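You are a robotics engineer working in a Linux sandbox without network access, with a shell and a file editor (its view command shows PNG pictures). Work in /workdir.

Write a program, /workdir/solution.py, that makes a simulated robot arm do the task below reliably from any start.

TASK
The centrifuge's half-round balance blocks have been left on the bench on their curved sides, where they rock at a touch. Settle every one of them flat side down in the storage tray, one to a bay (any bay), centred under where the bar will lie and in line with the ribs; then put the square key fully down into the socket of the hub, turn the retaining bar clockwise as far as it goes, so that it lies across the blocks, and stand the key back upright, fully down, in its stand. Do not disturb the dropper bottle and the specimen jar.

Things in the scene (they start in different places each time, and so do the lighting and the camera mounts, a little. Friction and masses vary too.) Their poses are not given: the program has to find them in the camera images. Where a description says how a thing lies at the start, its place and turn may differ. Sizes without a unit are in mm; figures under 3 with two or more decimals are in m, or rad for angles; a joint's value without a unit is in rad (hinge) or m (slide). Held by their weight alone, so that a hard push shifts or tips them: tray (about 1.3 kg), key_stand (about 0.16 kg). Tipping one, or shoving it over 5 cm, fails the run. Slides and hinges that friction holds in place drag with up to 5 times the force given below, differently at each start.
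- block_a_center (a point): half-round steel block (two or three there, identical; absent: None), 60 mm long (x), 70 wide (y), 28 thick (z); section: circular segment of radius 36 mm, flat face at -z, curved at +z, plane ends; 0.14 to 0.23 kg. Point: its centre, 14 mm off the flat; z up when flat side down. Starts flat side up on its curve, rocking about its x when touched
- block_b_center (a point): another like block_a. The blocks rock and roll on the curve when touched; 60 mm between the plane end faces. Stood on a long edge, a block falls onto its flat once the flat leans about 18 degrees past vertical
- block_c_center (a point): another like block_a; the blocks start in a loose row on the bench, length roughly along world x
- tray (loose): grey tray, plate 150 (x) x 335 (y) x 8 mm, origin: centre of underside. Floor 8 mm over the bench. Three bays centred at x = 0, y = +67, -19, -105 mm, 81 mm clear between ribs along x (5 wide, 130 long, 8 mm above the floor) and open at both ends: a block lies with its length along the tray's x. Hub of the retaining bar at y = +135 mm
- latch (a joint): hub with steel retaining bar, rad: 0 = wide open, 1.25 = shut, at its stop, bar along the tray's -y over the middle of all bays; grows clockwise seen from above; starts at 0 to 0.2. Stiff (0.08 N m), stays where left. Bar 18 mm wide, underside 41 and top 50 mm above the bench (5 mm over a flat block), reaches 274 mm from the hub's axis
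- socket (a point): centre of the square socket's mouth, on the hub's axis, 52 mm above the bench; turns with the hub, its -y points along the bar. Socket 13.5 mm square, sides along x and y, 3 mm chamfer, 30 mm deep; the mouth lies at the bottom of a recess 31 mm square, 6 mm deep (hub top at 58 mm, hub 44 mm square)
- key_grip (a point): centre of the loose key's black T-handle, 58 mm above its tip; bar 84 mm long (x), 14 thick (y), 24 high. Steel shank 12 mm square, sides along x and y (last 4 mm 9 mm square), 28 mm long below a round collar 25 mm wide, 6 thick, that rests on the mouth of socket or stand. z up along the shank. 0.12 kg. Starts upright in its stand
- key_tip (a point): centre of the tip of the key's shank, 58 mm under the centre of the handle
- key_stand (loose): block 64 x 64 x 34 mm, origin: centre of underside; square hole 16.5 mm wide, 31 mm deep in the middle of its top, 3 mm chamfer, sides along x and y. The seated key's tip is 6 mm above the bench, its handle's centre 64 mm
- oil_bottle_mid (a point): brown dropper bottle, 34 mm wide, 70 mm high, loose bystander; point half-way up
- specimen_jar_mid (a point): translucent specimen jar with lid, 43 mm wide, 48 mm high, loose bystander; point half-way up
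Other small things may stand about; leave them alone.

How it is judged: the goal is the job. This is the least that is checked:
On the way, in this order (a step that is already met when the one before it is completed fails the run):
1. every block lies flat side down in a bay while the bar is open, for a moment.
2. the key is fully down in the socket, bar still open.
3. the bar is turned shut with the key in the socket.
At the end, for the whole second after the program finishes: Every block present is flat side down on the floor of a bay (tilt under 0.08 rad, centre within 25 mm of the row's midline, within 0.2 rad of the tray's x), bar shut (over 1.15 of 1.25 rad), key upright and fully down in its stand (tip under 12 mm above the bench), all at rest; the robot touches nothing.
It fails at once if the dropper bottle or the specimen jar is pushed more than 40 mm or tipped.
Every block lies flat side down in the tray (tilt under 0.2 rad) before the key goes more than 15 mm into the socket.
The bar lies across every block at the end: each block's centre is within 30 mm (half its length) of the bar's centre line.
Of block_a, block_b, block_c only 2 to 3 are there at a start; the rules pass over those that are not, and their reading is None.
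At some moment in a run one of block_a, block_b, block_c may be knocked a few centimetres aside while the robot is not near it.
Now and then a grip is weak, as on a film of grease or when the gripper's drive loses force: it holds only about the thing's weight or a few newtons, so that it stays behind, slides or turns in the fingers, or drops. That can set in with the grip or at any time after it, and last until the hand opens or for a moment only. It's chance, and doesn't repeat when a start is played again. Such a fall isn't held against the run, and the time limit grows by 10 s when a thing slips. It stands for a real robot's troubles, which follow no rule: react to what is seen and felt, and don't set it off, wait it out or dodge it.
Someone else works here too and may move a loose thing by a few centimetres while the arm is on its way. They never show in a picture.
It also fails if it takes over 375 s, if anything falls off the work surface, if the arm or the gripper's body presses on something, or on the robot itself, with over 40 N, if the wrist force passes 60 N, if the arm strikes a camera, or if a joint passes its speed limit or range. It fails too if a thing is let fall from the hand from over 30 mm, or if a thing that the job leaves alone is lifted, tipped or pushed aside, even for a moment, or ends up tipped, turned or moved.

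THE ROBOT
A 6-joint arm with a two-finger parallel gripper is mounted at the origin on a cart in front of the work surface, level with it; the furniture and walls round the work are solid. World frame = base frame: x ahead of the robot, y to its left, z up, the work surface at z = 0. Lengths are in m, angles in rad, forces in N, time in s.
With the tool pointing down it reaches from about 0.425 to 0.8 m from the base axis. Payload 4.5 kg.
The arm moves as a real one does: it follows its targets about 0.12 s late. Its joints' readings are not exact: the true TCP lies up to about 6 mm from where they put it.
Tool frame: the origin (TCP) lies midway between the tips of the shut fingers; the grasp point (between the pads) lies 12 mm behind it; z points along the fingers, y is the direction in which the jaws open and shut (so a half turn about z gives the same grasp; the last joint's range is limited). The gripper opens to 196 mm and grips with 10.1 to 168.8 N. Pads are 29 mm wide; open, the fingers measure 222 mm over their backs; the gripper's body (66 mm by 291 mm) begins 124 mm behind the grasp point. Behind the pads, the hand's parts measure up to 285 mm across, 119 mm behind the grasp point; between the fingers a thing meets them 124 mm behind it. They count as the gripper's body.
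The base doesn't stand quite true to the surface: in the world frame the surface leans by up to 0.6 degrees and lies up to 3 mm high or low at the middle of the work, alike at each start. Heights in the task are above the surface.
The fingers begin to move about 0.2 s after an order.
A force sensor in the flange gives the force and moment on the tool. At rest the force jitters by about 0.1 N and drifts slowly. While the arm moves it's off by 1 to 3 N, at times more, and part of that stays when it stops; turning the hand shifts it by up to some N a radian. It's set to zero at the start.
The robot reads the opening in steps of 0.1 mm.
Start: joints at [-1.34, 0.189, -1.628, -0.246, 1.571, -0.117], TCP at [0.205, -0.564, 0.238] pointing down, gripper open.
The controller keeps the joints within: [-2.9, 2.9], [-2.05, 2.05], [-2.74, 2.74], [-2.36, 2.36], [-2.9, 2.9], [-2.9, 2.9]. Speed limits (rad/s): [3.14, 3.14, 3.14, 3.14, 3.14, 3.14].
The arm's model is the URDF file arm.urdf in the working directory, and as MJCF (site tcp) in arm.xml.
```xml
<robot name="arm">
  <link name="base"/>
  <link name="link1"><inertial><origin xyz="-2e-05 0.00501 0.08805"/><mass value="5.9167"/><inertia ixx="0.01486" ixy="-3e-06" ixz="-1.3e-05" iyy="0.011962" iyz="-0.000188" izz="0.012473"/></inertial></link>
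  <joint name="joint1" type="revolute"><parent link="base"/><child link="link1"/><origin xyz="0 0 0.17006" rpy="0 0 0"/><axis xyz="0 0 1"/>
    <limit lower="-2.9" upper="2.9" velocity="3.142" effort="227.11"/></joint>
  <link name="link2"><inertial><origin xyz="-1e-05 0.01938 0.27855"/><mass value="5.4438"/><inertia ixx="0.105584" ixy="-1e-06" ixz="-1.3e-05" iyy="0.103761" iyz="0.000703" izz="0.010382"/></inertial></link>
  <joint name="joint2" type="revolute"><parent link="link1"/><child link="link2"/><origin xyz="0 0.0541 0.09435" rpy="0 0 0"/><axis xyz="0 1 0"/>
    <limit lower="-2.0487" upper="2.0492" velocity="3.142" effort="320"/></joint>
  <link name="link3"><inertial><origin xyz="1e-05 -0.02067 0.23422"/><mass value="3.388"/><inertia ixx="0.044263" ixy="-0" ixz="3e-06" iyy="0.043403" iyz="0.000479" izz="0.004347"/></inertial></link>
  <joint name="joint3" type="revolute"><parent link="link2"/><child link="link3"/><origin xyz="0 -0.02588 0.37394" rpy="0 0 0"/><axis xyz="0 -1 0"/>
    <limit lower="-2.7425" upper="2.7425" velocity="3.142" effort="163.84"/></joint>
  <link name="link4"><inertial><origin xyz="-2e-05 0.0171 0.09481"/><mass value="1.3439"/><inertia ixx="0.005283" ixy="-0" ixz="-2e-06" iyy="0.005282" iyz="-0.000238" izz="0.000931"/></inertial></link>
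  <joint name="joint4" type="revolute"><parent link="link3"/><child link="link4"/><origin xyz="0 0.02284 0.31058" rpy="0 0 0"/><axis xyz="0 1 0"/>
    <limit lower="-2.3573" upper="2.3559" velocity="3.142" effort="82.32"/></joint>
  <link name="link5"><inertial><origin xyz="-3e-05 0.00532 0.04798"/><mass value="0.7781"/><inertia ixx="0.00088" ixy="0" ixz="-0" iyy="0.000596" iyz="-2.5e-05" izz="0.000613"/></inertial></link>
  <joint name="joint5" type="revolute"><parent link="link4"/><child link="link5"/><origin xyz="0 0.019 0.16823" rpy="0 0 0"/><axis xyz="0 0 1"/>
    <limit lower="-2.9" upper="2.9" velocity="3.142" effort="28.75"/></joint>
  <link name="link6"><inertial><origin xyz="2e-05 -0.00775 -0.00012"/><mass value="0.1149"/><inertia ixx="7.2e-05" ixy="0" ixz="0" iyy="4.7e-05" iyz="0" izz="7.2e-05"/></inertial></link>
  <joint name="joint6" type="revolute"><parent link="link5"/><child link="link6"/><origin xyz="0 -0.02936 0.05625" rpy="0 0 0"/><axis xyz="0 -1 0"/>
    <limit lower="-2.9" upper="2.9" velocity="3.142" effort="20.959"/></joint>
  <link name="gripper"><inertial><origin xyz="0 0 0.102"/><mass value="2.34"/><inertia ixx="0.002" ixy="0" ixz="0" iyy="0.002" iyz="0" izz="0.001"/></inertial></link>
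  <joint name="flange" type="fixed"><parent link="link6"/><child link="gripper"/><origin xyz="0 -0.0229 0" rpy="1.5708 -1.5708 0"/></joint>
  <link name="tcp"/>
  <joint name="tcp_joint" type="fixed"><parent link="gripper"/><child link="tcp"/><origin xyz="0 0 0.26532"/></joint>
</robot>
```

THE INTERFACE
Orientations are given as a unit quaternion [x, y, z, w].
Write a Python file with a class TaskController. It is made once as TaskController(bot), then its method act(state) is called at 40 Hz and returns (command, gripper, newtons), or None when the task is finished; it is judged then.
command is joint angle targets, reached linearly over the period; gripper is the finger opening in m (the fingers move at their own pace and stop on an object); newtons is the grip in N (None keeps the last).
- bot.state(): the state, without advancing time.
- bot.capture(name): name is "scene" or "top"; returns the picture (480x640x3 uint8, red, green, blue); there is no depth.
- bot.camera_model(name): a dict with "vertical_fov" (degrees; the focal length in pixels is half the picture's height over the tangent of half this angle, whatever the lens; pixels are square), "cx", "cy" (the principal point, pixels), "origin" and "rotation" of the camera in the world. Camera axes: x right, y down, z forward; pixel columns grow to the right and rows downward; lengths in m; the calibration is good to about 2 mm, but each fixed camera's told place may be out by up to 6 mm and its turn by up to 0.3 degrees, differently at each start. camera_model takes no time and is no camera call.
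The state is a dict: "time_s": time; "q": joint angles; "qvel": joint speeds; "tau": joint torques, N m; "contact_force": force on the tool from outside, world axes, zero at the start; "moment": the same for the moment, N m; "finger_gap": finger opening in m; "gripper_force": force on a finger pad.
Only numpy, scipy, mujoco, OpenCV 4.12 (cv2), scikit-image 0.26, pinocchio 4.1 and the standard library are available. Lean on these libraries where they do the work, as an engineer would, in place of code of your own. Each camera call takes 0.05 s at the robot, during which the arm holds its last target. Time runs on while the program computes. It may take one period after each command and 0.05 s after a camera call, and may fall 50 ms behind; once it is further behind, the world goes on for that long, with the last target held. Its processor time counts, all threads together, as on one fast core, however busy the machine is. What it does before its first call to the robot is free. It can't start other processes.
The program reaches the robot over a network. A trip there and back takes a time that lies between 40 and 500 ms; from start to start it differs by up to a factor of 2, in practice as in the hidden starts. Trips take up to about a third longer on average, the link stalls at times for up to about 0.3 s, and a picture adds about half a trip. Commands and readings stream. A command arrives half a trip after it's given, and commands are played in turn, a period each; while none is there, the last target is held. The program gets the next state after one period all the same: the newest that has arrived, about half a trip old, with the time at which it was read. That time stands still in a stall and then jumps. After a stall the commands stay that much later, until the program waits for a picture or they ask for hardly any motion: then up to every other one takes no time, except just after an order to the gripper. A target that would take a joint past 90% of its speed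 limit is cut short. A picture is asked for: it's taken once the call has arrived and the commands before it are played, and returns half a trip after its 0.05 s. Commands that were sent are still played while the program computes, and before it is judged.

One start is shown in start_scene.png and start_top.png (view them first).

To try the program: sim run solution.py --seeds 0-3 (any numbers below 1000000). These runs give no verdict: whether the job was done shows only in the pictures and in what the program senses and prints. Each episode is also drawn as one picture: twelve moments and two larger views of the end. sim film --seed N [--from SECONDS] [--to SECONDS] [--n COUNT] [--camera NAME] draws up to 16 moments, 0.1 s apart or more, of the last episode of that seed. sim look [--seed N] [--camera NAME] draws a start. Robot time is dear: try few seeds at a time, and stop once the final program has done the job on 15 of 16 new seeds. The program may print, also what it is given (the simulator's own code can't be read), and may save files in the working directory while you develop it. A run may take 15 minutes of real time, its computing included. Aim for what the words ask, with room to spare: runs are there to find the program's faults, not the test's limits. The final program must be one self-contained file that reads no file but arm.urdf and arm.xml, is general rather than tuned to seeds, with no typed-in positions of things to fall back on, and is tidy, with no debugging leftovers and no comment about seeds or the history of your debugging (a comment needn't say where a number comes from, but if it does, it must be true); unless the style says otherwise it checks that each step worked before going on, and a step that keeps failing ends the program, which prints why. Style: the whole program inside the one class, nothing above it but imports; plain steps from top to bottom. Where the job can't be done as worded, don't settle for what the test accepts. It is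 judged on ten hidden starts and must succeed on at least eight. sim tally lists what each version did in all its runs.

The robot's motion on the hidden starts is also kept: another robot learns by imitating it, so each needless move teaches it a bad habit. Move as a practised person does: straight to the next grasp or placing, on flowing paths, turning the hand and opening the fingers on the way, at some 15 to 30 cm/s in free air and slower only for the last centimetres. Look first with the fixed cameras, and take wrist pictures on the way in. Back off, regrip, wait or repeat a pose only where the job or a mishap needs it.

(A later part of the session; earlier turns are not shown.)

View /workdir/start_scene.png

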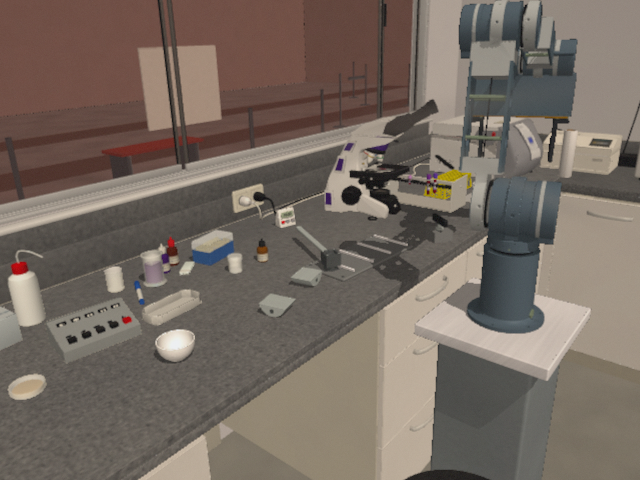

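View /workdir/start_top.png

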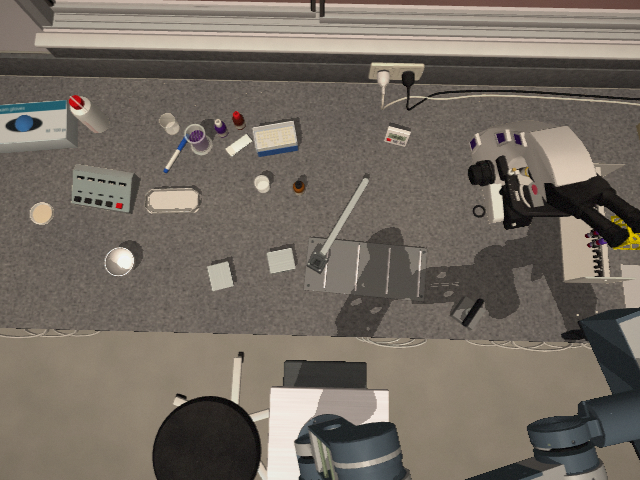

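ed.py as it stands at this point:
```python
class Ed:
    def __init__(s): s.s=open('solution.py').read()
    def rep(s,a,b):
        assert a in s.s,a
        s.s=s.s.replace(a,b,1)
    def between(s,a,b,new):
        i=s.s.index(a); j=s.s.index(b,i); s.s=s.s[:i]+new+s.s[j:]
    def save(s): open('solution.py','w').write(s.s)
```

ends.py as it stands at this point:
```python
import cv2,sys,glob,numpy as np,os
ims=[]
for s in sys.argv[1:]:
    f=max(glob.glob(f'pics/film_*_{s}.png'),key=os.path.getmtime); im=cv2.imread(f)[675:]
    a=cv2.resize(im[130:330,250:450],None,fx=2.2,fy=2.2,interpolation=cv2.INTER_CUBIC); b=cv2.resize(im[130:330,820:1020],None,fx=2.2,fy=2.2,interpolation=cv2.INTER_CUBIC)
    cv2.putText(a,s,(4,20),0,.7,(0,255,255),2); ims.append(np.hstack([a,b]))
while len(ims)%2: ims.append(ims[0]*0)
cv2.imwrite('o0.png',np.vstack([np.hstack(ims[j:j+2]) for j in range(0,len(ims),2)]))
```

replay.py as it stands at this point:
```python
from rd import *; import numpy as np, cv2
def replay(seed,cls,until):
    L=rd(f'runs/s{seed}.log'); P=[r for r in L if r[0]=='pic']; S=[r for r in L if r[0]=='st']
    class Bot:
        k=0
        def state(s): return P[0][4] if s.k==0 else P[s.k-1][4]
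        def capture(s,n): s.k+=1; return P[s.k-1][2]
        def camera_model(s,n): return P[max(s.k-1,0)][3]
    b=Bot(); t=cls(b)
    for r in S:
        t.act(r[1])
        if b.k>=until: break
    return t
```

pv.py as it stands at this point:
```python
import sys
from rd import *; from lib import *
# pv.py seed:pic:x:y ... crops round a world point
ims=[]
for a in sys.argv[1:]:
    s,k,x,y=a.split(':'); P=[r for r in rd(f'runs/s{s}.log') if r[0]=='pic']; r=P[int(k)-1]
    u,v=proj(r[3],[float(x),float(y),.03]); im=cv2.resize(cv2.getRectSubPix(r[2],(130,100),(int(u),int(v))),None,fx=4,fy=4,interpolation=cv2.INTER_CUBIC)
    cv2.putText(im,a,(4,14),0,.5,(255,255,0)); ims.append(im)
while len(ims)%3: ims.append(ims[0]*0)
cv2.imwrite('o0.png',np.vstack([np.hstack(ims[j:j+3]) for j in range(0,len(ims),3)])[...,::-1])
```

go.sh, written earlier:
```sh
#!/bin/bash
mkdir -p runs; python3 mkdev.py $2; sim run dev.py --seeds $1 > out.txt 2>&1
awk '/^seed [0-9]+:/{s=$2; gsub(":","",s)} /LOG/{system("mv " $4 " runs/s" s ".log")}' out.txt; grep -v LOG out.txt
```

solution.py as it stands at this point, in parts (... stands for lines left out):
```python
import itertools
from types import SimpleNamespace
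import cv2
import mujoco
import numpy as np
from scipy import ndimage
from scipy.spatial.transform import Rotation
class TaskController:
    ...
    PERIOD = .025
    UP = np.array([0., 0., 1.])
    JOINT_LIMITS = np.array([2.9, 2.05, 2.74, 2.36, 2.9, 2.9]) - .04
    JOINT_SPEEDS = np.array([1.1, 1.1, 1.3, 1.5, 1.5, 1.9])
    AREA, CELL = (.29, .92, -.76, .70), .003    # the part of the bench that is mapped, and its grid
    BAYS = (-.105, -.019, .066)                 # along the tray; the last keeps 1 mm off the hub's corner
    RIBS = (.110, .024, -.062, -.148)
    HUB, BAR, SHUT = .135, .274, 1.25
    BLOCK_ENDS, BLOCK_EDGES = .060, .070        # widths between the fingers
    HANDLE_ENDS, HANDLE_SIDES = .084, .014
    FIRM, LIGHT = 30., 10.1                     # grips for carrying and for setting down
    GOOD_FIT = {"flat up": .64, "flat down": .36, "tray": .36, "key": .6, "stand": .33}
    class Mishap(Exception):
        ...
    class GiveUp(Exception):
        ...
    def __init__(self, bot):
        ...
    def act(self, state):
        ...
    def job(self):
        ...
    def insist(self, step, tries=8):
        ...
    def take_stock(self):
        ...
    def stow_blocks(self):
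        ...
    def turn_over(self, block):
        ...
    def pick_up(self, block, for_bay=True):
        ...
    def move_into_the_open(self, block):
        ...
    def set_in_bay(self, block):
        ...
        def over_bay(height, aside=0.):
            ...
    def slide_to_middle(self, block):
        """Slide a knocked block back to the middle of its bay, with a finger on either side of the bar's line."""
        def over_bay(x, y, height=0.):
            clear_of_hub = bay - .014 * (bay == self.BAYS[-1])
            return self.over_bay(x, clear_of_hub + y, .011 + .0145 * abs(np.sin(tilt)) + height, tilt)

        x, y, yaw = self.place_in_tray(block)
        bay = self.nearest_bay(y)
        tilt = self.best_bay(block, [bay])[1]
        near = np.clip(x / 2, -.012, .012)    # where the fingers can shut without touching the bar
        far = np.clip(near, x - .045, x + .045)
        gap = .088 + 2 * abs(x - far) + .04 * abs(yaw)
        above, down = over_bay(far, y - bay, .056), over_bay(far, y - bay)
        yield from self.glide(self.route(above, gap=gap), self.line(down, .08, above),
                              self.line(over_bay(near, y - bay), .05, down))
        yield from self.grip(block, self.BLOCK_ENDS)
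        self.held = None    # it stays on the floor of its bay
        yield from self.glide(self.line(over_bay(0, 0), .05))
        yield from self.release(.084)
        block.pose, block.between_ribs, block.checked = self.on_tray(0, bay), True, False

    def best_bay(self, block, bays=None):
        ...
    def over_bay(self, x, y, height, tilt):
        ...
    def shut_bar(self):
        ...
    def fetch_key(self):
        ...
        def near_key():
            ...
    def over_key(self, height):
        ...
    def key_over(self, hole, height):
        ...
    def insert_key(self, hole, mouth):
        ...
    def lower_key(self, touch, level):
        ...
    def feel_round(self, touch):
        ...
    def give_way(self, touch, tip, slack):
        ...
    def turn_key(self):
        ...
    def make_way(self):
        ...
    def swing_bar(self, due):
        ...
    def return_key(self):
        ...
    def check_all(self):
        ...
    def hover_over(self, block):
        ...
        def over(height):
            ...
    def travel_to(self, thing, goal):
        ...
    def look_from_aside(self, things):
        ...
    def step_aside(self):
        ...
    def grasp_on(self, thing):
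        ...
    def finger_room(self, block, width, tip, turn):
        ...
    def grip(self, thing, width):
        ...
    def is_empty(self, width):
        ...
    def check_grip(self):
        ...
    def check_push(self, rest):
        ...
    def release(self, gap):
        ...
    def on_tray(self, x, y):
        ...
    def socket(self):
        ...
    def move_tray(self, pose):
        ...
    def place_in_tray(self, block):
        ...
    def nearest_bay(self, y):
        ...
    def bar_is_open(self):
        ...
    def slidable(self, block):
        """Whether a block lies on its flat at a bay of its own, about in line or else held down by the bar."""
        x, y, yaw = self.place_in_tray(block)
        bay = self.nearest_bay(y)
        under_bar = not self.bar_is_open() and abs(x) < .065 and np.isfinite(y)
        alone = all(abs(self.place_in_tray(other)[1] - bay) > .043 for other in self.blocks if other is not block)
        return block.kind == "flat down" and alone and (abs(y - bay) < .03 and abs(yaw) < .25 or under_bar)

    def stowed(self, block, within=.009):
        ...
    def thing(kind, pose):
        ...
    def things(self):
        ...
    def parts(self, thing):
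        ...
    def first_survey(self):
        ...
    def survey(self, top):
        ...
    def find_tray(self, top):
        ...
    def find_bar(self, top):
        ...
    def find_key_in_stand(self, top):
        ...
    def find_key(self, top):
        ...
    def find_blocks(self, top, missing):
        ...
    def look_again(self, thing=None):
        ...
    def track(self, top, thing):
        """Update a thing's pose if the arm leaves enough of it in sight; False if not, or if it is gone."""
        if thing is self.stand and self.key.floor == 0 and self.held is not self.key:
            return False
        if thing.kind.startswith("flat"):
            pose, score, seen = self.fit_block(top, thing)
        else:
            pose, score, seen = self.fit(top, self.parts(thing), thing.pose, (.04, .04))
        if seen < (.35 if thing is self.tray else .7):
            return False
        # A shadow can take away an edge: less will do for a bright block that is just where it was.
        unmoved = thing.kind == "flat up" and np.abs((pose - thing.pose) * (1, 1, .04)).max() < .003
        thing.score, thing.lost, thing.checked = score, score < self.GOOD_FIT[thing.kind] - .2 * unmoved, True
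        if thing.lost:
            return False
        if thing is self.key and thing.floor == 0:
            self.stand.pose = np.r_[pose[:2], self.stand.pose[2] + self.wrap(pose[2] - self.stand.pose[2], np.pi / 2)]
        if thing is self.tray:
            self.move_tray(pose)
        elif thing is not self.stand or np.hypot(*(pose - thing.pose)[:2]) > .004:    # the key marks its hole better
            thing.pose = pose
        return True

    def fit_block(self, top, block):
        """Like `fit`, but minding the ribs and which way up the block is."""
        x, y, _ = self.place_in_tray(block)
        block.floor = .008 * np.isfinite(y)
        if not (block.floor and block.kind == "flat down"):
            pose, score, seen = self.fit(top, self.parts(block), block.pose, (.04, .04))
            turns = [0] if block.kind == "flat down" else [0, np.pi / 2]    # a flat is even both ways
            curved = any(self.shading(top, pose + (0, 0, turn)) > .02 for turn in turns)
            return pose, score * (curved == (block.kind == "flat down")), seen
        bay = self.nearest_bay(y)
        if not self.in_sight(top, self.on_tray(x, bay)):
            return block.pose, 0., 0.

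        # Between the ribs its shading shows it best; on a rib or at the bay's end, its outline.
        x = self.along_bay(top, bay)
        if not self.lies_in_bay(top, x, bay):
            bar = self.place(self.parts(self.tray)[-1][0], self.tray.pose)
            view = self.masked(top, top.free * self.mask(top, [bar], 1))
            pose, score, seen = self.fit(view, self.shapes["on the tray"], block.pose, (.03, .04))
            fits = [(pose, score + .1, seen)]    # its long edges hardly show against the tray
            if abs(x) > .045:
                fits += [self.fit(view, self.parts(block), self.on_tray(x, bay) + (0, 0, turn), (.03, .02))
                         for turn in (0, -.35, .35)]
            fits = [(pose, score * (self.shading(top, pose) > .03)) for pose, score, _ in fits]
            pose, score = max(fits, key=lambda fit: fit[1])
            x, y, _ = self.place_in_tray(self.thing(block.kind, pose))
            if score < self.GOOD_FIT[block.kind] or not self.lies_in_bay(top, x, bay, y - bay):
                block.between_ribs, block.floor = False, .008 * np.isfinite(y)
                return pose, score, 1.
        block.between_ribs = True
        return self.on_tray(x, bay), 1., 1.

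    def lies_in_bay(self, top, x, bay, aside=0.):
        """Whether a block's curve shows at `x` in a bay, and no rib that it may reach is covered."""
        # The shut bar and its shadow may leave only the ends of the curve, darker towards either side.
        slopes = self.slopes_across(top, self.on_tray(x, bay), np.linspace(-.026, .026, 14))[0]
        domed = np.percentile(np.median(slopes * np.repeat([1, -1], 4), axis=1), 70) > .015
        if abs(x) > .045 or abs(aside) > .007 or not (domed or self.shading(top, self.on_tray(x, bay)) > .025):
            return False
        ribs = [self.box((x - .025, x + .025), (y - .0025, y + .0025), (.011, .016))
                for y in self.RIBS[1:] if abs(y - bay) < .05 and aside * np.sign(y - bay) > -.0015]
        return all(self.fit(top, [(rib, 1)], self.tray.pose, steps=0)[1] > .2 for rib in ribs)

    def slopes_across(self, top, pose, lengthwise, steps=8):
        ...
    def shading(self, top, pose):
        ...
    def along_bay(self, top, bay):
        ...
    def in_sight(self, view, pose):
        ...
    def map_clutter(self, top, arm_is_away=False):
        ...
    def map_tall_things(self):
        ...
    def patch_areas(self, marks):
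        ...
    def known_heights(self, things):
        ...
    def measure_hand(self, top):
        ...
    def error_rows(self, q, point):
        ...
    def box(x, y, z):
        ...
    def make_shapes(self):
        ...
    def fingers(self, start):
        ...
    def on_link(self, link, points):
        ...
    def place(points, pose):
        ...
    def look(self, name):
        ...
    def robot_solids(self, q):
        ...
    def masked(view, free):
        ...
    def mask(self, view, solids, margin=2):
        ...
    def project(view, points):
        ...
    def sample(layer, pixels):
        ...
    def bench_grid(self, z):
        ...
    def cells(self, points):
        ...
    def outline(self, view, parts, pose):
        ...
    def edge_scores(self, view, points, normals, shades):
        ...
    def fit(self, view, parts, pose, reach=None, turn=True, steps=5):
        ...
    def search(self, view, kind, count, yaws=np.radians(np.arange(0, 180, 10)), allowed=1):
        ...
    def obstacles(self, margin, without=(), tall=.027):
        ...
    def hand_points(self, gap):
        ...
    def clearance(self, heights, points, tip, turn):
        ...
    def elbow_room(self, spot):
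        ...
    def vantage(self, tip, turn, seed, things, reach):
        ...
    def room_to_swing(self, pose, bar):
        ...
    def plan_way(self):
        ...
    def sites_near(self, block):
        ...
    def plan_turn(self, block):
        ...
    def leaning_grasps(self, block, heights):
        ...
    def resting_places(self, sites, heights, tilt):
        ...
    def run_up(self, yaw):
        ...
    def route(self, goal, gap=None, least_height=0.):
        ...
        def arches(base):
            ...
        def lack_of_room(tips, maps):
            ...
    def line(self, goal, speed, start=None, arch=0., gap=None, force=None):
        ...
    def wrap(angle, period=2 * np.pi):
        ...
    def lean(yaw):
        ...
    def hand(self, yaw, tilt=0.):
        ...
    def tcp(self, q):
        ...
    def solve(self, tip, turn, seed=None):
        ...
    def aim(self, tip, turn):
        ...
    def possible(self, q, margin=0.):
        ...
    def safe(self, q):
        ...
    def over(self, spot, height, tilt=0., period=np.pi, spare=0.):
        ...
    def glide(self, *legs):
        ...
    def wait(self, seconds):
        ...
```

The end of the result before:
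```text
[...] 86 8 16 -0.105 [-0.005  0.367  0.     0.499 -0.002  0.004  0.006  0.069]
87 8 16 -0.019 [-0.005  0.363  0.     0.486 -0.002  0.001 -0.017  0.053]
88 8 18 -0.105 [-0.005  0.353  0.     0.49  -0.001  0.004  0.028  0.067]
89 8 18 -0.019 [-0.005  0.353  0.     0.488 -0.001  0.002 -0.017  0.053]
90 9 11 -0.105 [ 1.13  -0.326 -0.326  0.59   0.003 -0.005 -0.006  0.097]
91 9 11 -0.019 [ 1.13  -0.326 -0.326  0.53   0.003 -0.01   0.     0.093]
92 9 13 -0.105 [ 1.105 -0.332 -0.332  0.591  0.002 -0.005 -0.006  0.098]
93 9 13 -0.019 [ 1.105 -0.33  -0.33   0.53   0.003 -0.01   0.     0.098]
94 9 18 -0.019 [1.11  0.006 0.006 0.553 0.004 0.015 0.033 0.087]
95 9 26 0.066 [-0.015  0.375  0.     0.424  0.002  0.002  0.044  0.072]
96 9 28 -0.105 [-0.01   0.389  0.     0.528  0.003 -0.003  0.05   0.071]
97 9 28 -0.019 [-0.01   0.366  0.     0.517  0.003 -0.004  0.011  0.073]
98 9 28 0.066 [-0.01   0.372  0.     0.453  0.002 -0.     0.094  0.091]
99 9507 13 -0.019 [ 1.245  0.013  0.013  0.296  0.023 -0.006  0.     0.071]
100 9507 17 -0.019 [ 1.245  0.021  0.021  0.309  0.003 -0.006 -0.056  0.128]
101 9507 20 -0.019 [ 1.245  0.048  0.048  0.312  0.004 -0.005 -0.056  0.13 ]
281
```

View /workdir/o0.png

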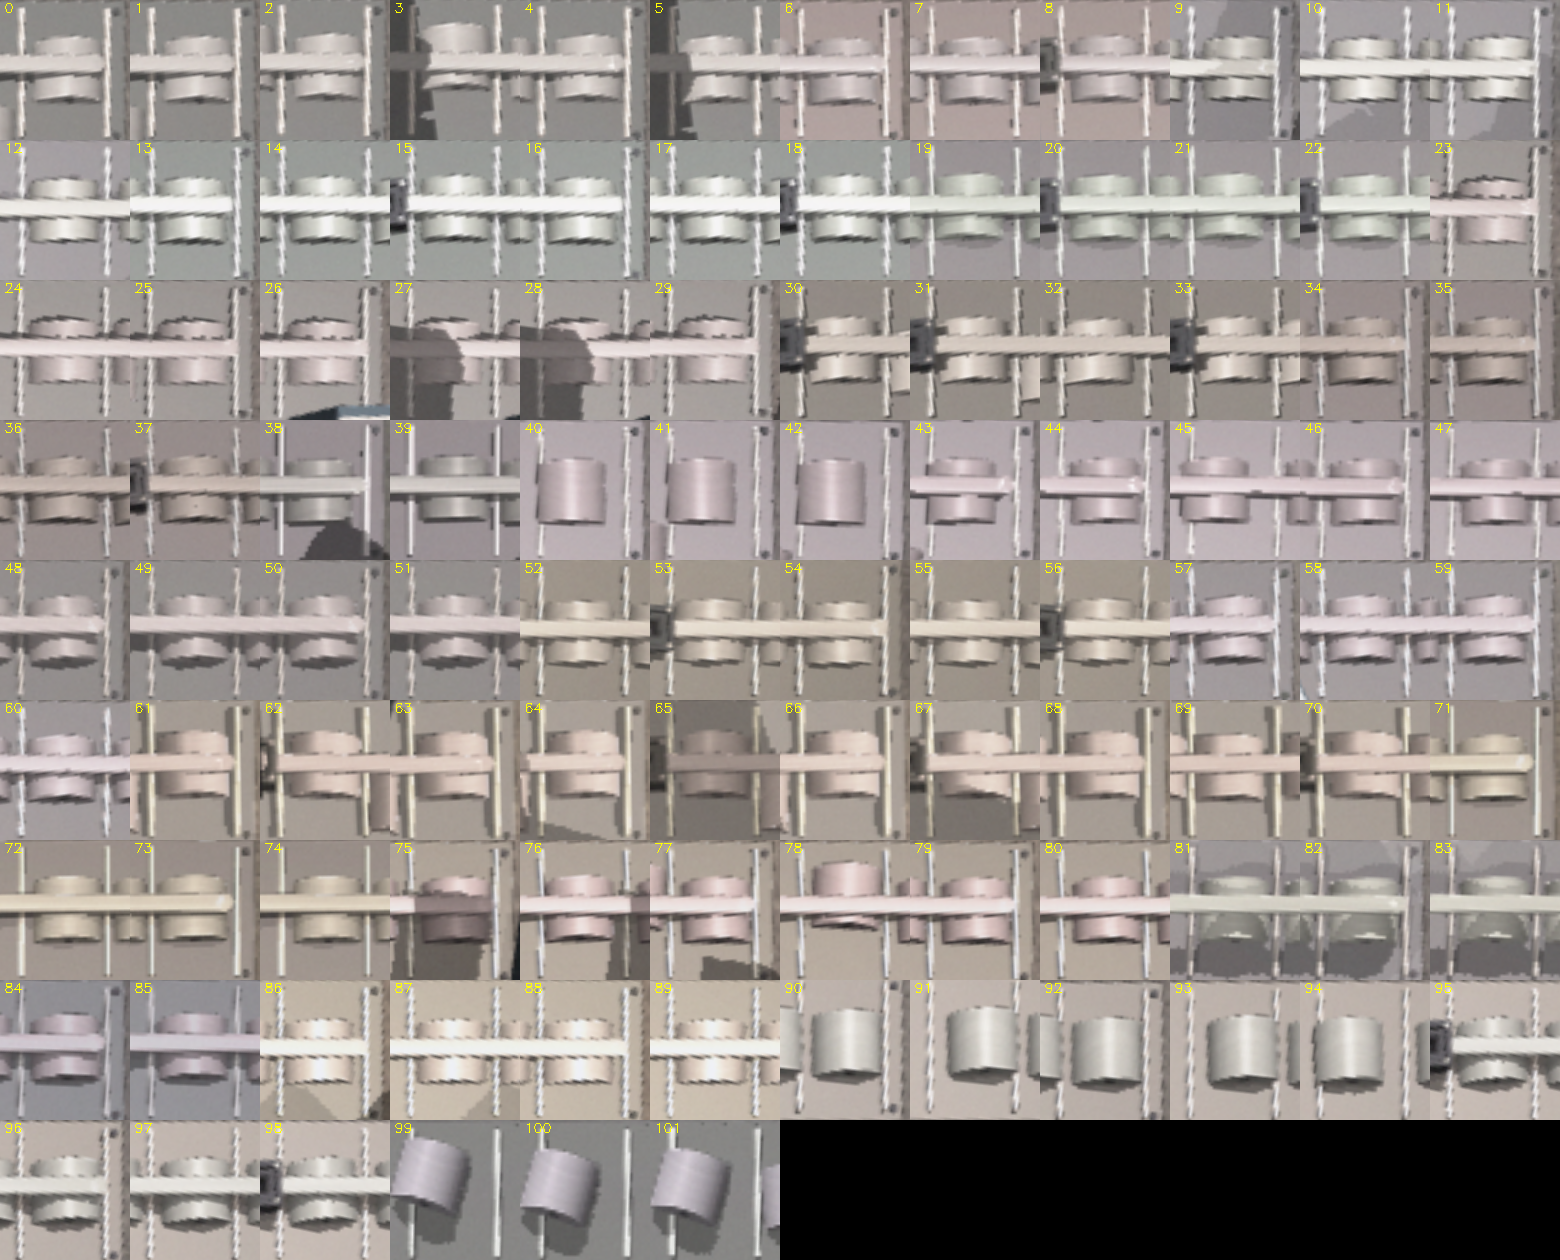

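```bash
cd /workdir && cat > e46.py <<'E'
from ed import Ed
e=Ed()
e.rep('''        bay = self.nearest_bay(y)
        if not self.in_sight(top, self.on_tray(x, bay)):
            return block.pose, 0., 0.
''','''        if not self.in_sight(top, block.pose):
            return block.pose, 0., 0.
''')
e.rep('''        x = self.along_bay(top, bay)
''','''        bay = self.nearest_bay(y)
        x = self.along_bay(top, bay)
''')
e.rep("        x, y, _ = self.place_in_tray(block)\n        block.floor = .008","        y = self.place_in_tray(block)[1]\n        block.floor = .008")
e.rep('''            pose, score, seen = self.fit(view, self.shapes["on the tray"], block.pose, (.03, .04))
            fits = [(pose, score + .1, seen)]    # its long edges hardly show against the tray
            if abs(x) > .045:
                fits += [self.fit(view, self.parts(block), self.on_tray(x, bay) + (0, 0, turn), (.03, .02))
                         for turn in (0, -.35, .35)]
''','''            turns = self.box([0], [0], (0, -.35, .35))
            fits = [self.fit(view, self.shapes["on the tray"], block.pose + turn, (.03, .04)) for turn in turns]
            fits = [(pose, score + .1, seen) for pose, score, seen in fits]    # its long edges hardly show there
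            if abs(x) > .045:
                fits += [self.fit(view, self.parts(block), self.on_tray(x, bay) + turn, (.03, .02)) for turn in turns]
''')
e.rep('''        ribs = [self.box((x - .025, x + .025), (y - .0025, y + .0025), (.011, .016))
                for y in self.RIBS[1:] if abs(y - bay) < .05 and aside * np.sign(y - bay) > -.0015]
''','''        # If it keeps away from the side where it has a neighbour, that rib is the neighbour's business.
        shared = abs(aside) > .0015 and any(.043 < (bay - self.place_in_tray(other)[1]) * np.sign(aside) < .1
                                            for other in self.blocks)
        ribs = [self.box((x - .025, x + .025), (y - .0025, y + .0025), (.011, .016))
                for y in self.RIBS[1:] if abs(y - bay) < .05 and not (shared and aside * (y - bay) < 0)]
''')
e.rep('''        unmoved = thing.kind == "flat up" and np.abs((pose - thing.pose) * (1, 1, .04)).max() < .003
''','''        known = thing.kind == "flat up" and any(thing is block for block in self.blocks)
        unmoved = known and np.abs((pose - thing.pose) * (1, 1, .04)).max() < .003
''')
e.save()
E
python3 e46.py; awk 'length>120' solution.py; ./go.sh 507 x9.py; python3 ends.py 507
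```

View /workdir/o0.png

```text
seed 507: ran (59.13 s, 1.1 s of it while the program computed)
  peaks (forces smoothed over 0.04 s; joint_speed as a share of its limit): {'wrist_N': 9.06, 'joint_speed': 0.6}; upsets: ['block_b knocked at 18.0 s']
  printed:
    4.5 p3 track flat up True 0.0 [0.4148 0.1545 1.4186] 0.70 [-0.2129     inf  1.4154] 0.003
    4.5 p3 track flat up True 0.0 [0.4598 0.355  0.1298] 0.74 [-0.1673     inf  0.1267] 0.002
    9.5 p4 track flat down True 0.0 [0.4111 0.1665 0.3937] 0.58 [-0.2165     inf  0.3906] 0.084
    19.5 p6 track flat down True 0.008 [ 0.5712 -0.2538 -0.092 ] 0.57 [-0.059  -0.1388 -0.0933] 0.072
    24.8 p7 track flat down True 0.0 [0.4529 0.3294 0.726 ] 0.60 [-0.1765     inf  0.7248] 0.085
    32.5 p9 track flat down True 0.008 [ 0.5712 -0.2459  0.0243] 0.50 [-0.0591 -0.1305  0.0221] 0.061
    34.3 p10 track flat down True 0.008 [ 0.5713 -0.2539 -0.0855] 0.57 [-0.0588 -0.1388 -0.0877] 0.073
    34.3 p10 track flat down True 0.008 [ 0.6434 -0.1137 -0.2976] 0.46 [ 0.0136  0.0012 -0.2998] 0.085
    36.2 p11 track flat down True 0.008 [ 0.5703 -0.2544 -0.069 ] 0.44 [-0.06   -0.139  -0.0712] 0.062
    49.9 p15 track flat down True 0.008 [ 0.6293 -0.2082 -0.0273] 0.51 [-0.0003 -0.0932 -0.0276] 0.068
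    49.9 p16 slide [-0.0003 -0.0932 -0.0276]
    57.7 p18 Stopped: enough
seed 507 drawn, picture: /workdir/pics/film_166_507.png
1 run
```

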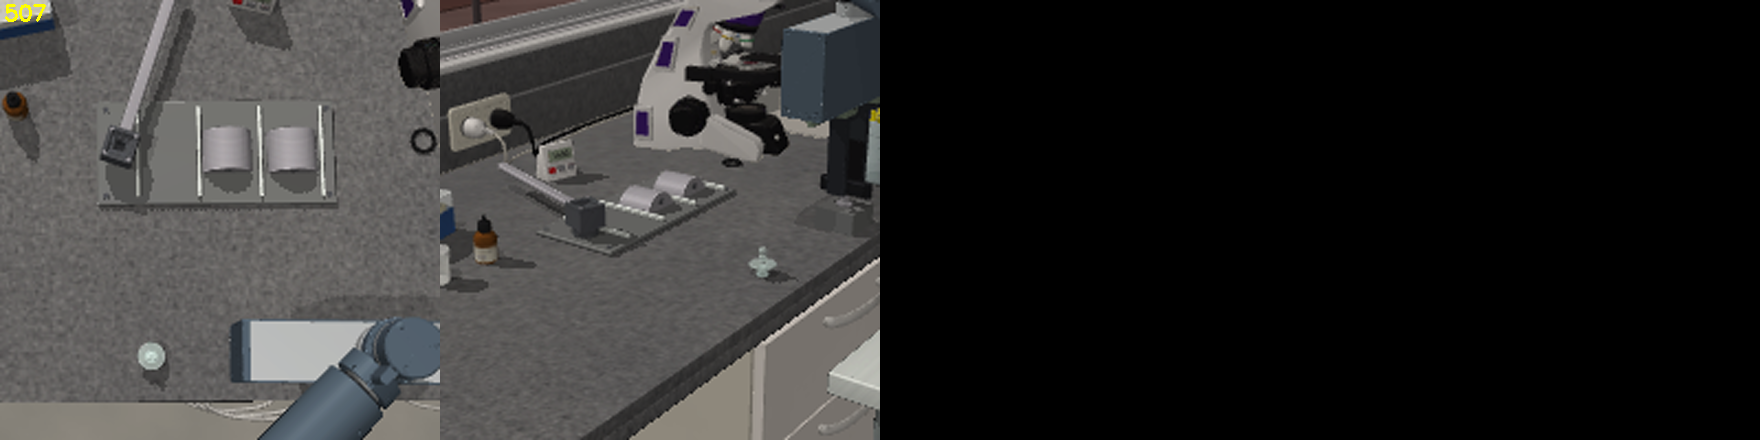

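```bash
cd /workdir && sim run solution.py --seeds 508-511 2>&1 | grep -v drawn; python3 ends.py 508 509 510 511
```

View /workdir/o0.png

```text
seed 508: ran (36.3 s, 4.03 s of it while the program computed)
  peaks (forces smoothed over 0.04 s; joint_speed as a share of its limit): {'wrist_N': 3.61, 'joint_speed': 0.28}
  printed:
    stow_blocks: the flat up is not seen where it was
    stow_blocks: a block is not in sight
    stow_blocks: the flat up is not seen where it was
    stow_blocks: a block is not in sight
    stow_blocks: the flat up is not seen where it was
    stow_blocks: a block is not in sight
    stow_blocks: the flat up is not seen where it was
    stow_blocks: a block is not in sight
    Stopped: stow_blocks failed 8 times
seed 509: ran (145.19 s, 4.79 s of it while the program computed)
  peaks (forces smoothed over 0.04 s; joint_speed as a share of its limit): {'wrist_N': 19.9, 'joint_speed': 0.6}; upsets: ['block_b knocked at 16.7 s']
  printed:
    stow_blocks: the flat up is not seen where it was
    stow_blocks: a block is not in sight
    shut_bar: the key met nothing where it should come to rest
    shut_bar: the key met nothing where it should come to rest
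    shut_bar: the key met nothing where it should come to rest
    shut_bar: the key met nothing where it should come to rest
    shut_bar: the key met nothing where it should come to rest
    shut_bar: the key met nothing where it should come to rest
    shut_bar: the key met nothing where it should come to rest
    shut_bar: the key met nothing where it should come to rest
    Stopped: shut_bar failed 8 times
seed 510: ran (64.34 s, 0.77 s of it while the program computed)
  peaks (forces smoothed over 0.04 s; joint_speed as a share of its limit): {'wrist_N': 24.12, 'joint_speed': 0.6}; upsets: ['block_b knocked at 39.6 s']
  printed:
    Done: the blocks are under the bar and the key is in its stand.
seed 511: ran (63.34 s, 0.77 s of it while the program computed)
  peaks (forces smoothed over 0.04 s; joint_speed as a share of its limit): {'wrist_N': 23.18, 'joint_speed': 0.6}
  printed:
    Done: the blocks are under the bar and the key is in its stand.
4 run
```

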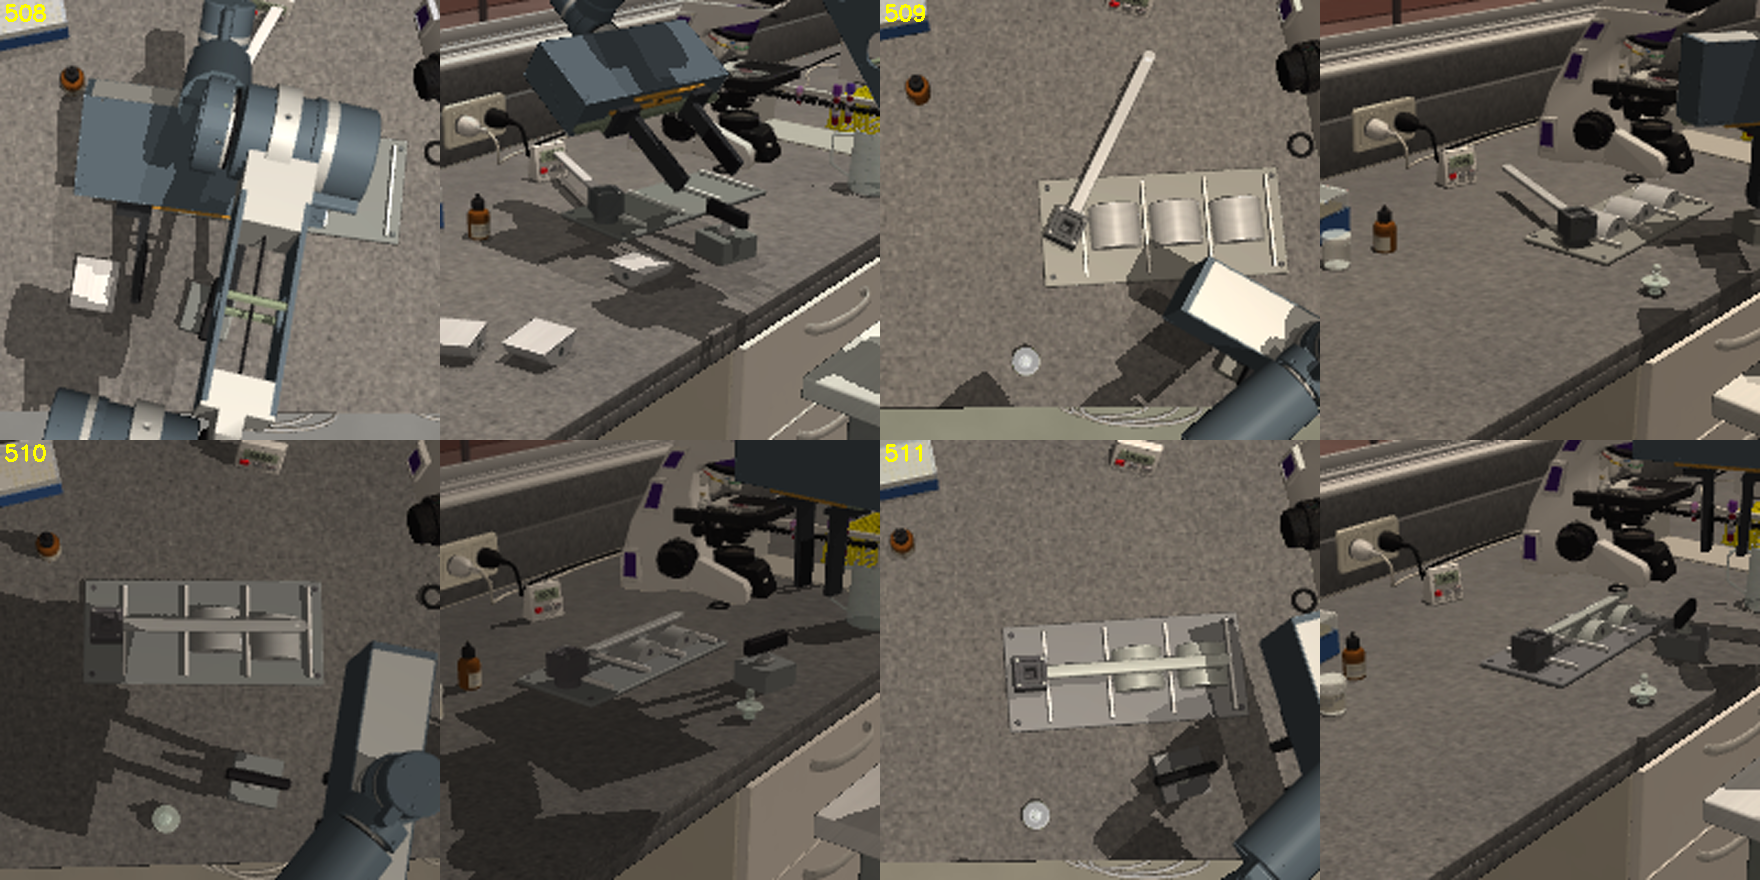

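```bash
cd /workdir && cat > x8.py <<'E'

class TaskController(TaskController):
    def track(s,top,t):
        p=t.pose.copy(); t.score=-1; r=Base.track(s,top,t)
        if t.score>=0 and (not r or np.abs(t.pose-p)[:2].max()>.004): print('track',t.kind,r,t.floor,t.pose,'%.2f'%t.score,'%.3f %.3f'%(s.shading(top,t.pose),s.shading(top,t.pose+(0,0,1.57))))
        return r
    def insist(s,step,tries=3):
        yield from Base.insist(s,step,tries)
    def insert_key(s,hole,mouth):
        print('insert',hole,mouth,s.key.hold,s.key.width,s.offset,s.state['finger_gap']); yield from Base.insert_key(s,hole,mouth)
    def lower_key(s,t,l):
        d=yield from Base.lower_key(s,t,l); print('depth %.1f'%(d*1e3),t.tip*1e3); return d
E
cp pics/$(ls -t pics | grep _509 | head -1) f509.png; sim film --seed 509 --from 62 --to 92 --n 16 --camera scene; ./go.sh 508,509 x8.py; ls -t pics | head
```

```text
picture: /workdir/pics/part_32_509.png
seed 508: ran (16.05 s, 1.82 s of it while the program computed)
  peaks (forces smoothed over 0.04 s; joint_speed as a share of its limit): {'wrist_N': 3.45, 'joint_speed': 0.28}
  printed:
    4.5 p4 stow_blocks: the flat up is not seen where it was
    6.0 p5 track flat up False 0.0 [0.4457 0.1042 1.4636] 0.00 0.017 0.034
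    6.0 p5 track flat up False 0.0 [0.448  0.0678 1.4242] 0.00 0.014 0.023
    6.0 p5 track flat up False 0.0 [ 0.6765 -0.3825  0.1242] 0.00 0.025 0.017
    6.0 p5 track flat up False 0.0 [ 0.6715 -0.4355  2.118 ] 0.00 0.003 0.053
    6.0 p5 track flat down False 0.0 [0.4018 0.3283 0.1801] 0.00 0.001 0.006
    6.0 p5 track flat down False 0.0 [0.4508 0.0678 1.4242] 0.00 0.005 0.009
    6.0 p5 track flat down False 0.0 [0.4858 0.385  0.4905] 0.00 0.001 0.004
    6.0 p5 track flat down True 0.0 [ 0.6791 -0.4157 -0.011 ] 0.53 0.043 0.017
    6.0 p5 track flat down True 0.0 [0.7641 0.1361 0.1969] 0.36 0.021 0.034
    6.0 p5 stow_blocks: a block is not in sight
    9.9 p6 track flat down False 0.008 [ 0.5906 -0.3012 -0.1348] 0.00 0.001 0.002
    9.9 p6 track flat down False 0.008 [ 0.6022 -0.216  -0.1348] 0.00 0.002 0.002
    9.9 p6 track flat down False 0.008 [ 0.6136 -0.1317 -0.1348] 0.00 0.001 0.002
    9.9 p6 track flat up False 0.0 [ 0.4125 -0.087   2.865 ] 0.00 0.176 0.011
    9.9 p6 track flat up False 0.0 [ 0.396  -0.3865  1.829 ] 0.40 0.015 0.012
    9.9 p6 track flat down False 0.0 [0.4505 0.0678 1.4242] 0.00 0.001 0.005
    9.9 p6 track flat down False 0.0 [0.4018 0.3283 0.1801] 0.00 0.001 0.006
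    9.9 p6 track flat down False 0.0 [0.4863 0.3853 0.5126] 0.00 0.002 0.005
    9.9 p6 track flat down False 0.0 [ 0.4163 -0.0882  1.3108] 0.00 0.009 0.175
    9.9 p6 track flat down False 0.008 [ 0.6788 -0.0707  1.3797] 0.35 0.020 0.066
    14.0 p8 stow_blocks: the flat up is not seen where it was
    14.0 p8 Stopped: stow_blocks failed 3 times
seed 509: ran (82.03 s, 2.07 s of it while the program computed)
  peaks (forces smoothed over 0.04 s; joint_speed as a share of its limit): {'wrist_N': 21.63, 'joint_speed': 0.6}; upsets: ['block_b knocked at 16.7 s']
  printed:
    18.7 p7 stow_blocks: the flat up is not seen where it was
    20.8 p8 track flat up False 0.0 [0.3846 0.1371 2.1685] 0.00 0.021 0.019
    20.8 p8 track flat down False 0.008 [ 0.527  -0.2347  0.0529] 0.23 0.001 0.002
    20.8 p8 track flat down False 0.008 [ 0.5225 -0.1498  0.0529] 0.00 0.001 0.002
    20.8 p8 track flat up False 0.0 [ 0.3397 -0.3235  2.6236] 0.00 0.594 0.004
    20.8 p8 track flat up False 0.008 [ 0.472  -0.0857  0.0853] 0.41 0.004 0.005
    20.8 p8 track flat up False 0.008 [ 0.557  -0.082   0.0447] 0.00 0.021 0.038
    20.8 p8 track flat up False 0.0 [0.763  0.1413 0.1689] 0.38 0.012 0.010
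    20.8 p8 track flat down False 0.0 [0.5085 0.0945 2.1669] 0.00 0.000 0.006
    20.8 p8 track flat down False 0.0 [ 0.34   -0.3255  1.0251] 0.00 0.005 0.614
    20.8 p8 track flat down True 0.008 [ 0.4953 -0.0788  1.6363] 0.39 0.031 0.047
    20.8 p8 track flat down True 0.0 [ 0.6801 -0.4167 -0.0055] 0.52 0.028 0.011
    20.8 p8 track flat down False 0.0 [0.7665 0.1355 0.1522] 0.00 0.007 0.042
    20.8 p8 stow_blocks: a block is not in sight
    24.0 p9 track flat down False 0.008 [ 0.527  -0.2347  0.0529] 0.00 0.001 0.003
    24.0 p9 track flat down False 0.008 [ 0.5225 -0.1498  0.0529] 0.35 0.001 0.003
    24.0 p9 track flat up False 0.0 [ 0.34   -0.3235  2.618 ] 0.00 0.596 0.007
    24.0 p9 track flat up False 0.008 [ 0.472  -0.0857  0.0853] 0.41 0.004 0.004
    24.0 p9 track flat up False 0.0 [0.763  0.1418 0.1689] 0.38 0.012 0.007
    24.0 p9 track flat down False 0.0 [0.5085 0.0945 2.1669] 0.00 0.001 0.007
    24.0 p9 track flat down False 0.0 [0.482  0.3388 1.3851] 0.00 0.002 0.010
    24.0 p9 track flat down False 0.0 [ 0.34   -0.3255  1.0196] 0.00 0.006 0.615
    24.0 p9 track flat down True 0.008 [ 0.4952 -0.0788  1.6377] 0.39 0.030 0.050
    24.0 p9 track flat down False 0.0 [0.7633 0.1455 0.141 ] 0.00 0.020 0.021
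    33.3 p12 track flat down True 0.0 [0.5363 0.0998 3.1528] 0.54 0.076 0.009
    47.8 p15 track flat down True 0.0 [0.4847 0.2946 0.6926] 0.58 0.085 0.012
    56.6 p17 track flat down True 0.008 [ 0.5274 -0.1496  0.0529] 1.00 0.085 0.010
    60.5 p20 insert [ 0.5189 -0.0809  1.1079] 0.052 0.052 0.014 [-0.0049  0.0034  0.    ] 0.013802
    62.9 p20 depth -0.2 [523.9614 -84.3554 102.15  ]
    68.0 p20 depth 23.7 [521.0028 -85.6861  76.3381]
    73.5 p22 insert [ 0.3395 -0.3217  2.6063] 0.034 0.05633198463469655 0.014 [-0.0035  0.0021  0.    ] 0.013802
    78.8 p22 depth 30.1 [ 342.9489 -323.9729   56.585 ]
    80.4 p23 Done: the blocks are under the bar and the key is in its stand.
seed 508 drawn, picture: /workdir/pics/film_172_508.png
seed 509 drawn, picture: /workdir/pics/film_172_509.png
2 run
film_172_509.png
film_172_508.png
part_32_509.png
film_170_511.png
film_170_510.png
film_170_509.png
film_170_508.png
film_166_507.png
film_165_507.png
film_164_507.png
```

View /workdir/pics/part_32_509.png

```bash
cd /workdir && cat > t29.py <<'E'
from replay import *; import dev,sys
dev.Spy.put=lambda *a:None
ims=[]
class C(dev.TaskController):
    def look_again(s,thing=None):
        try: yield from dev.Base.look_again(s,thing)
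        finally:
            if thing is not None and thing.lost:
                for v in s.views[-2:]:
                    for pose,col in ((thing.pose+(0 if v is s.top else thing.bias),(0,255,0)),):
                        px=s.project(v,s.place(s.parts(thing)[0][0],pose)); c=np.rint(px.mean(0))
                        im=v.image.copy(); im[v.free<.5]//=np.array([1,2,2],np.uint8)
                        im=cv2.resize(cv2.getRectSubPix(im,(97,97),(float(c[0]),float(c[1]))),None,fx=4,fy=4,interpolation=cv2.INTER_CUBIC)
                        cv2.polylines(im,[cv2.convexHull(np.rint((px-c+48.5)*4).astype(np.int32))],True,col); ims.append(im)
                        print(s.fit(v,s.parts(thing),pose,steps=1),s.fit(v,s.parts(thing),pose,(.045,.045)),thing.bias)
    views=[]
    def look(s,n): v=dev.Base.look(s,n); s.views.append(v); return v
replay(508,C,4); replay(509,C,7)
cv2.imwrite('o0.png',np.hstack(ims)[...,::-1])
E
python3 t29.py; cp o0.png o1.png; python3 pv.py 508:5:0.45:0.07 508:6:0.45:0.07 509:8:0.385:0.137 509:9:0.385:0.137 509:1:0.385:0.137
```

View /workdir/o1.png

View /workdir/o0.png

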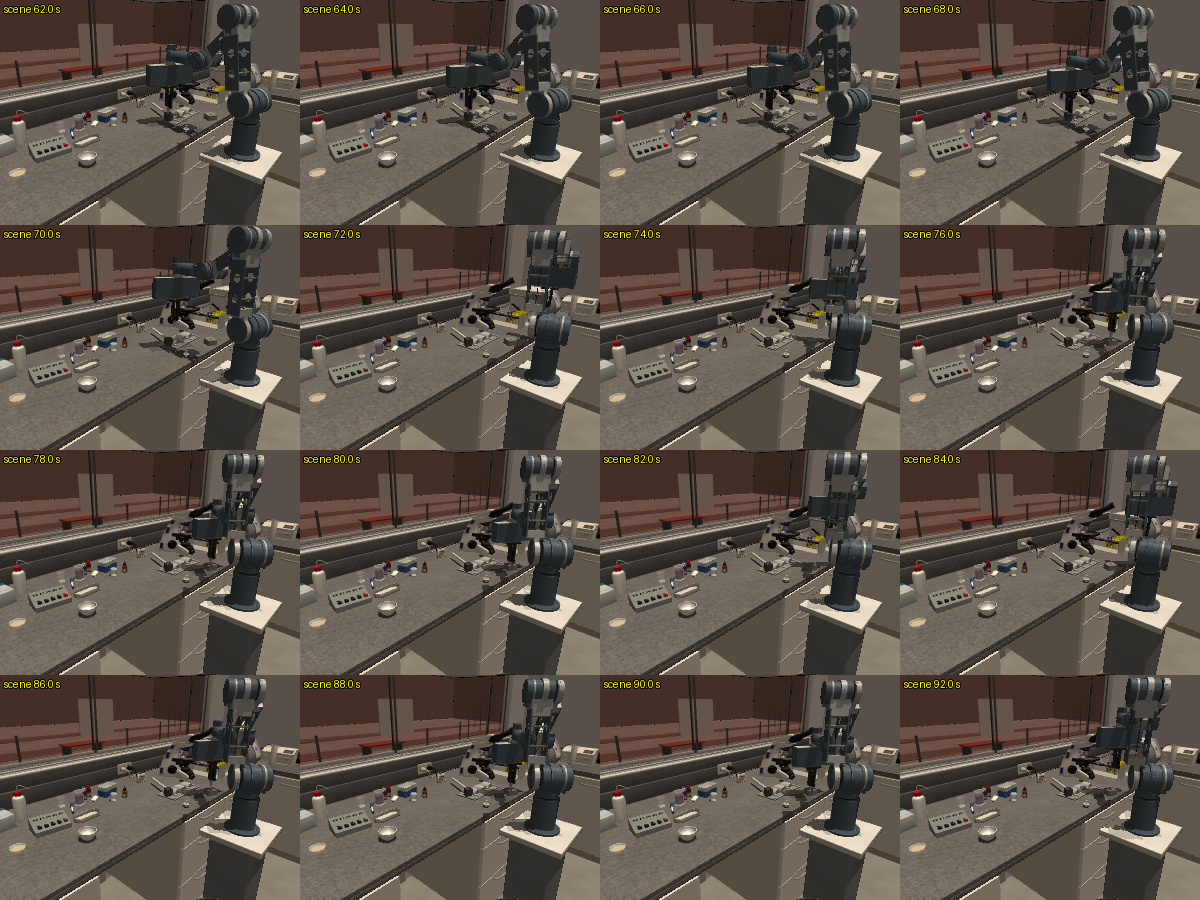

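```text
(array([0.4502, 0.0985, 1.5807]), np.float64(0.20757803816214088), np.float64(0.796875)) (array([0.4481, 0.0678, 1.4245]), np.float64(0.708052507230139), np.float64(0.6875)) [0.0042 0.0023 0.0113]
(array([0.4498, 0.1065, 1.4749]), np.float64(0.31642585219824976), np.float64(1.0)) (array([0.4498, 0.1065, 1.4749]), np.float64(0.31642585219824976), np.float64(1.0)) [0.0042 0.0023 0.0113]
4.5 p4 stow_blocks: the flat up is not seen where it was
(array([0.3846, 0.1371, 2.1685]), 0.0, 0.0) (array([0.3846, 0.1371, 2.1685]), 0.0, 0.0) [-0.003   0.0138 -0.0224]
(array([0.3818, 0.1506, 2.1461]), np.float64(0.24843434594994082), np.float64(1.0)) (array([0.3818, 0.1506, 2.1461]), np.float64(0.24843434594994082), np.float64(1.0)) [-0.003   0.0138 -0.0224]
18.7 p7 stow_blocks: the flat up is not seen where it was
```

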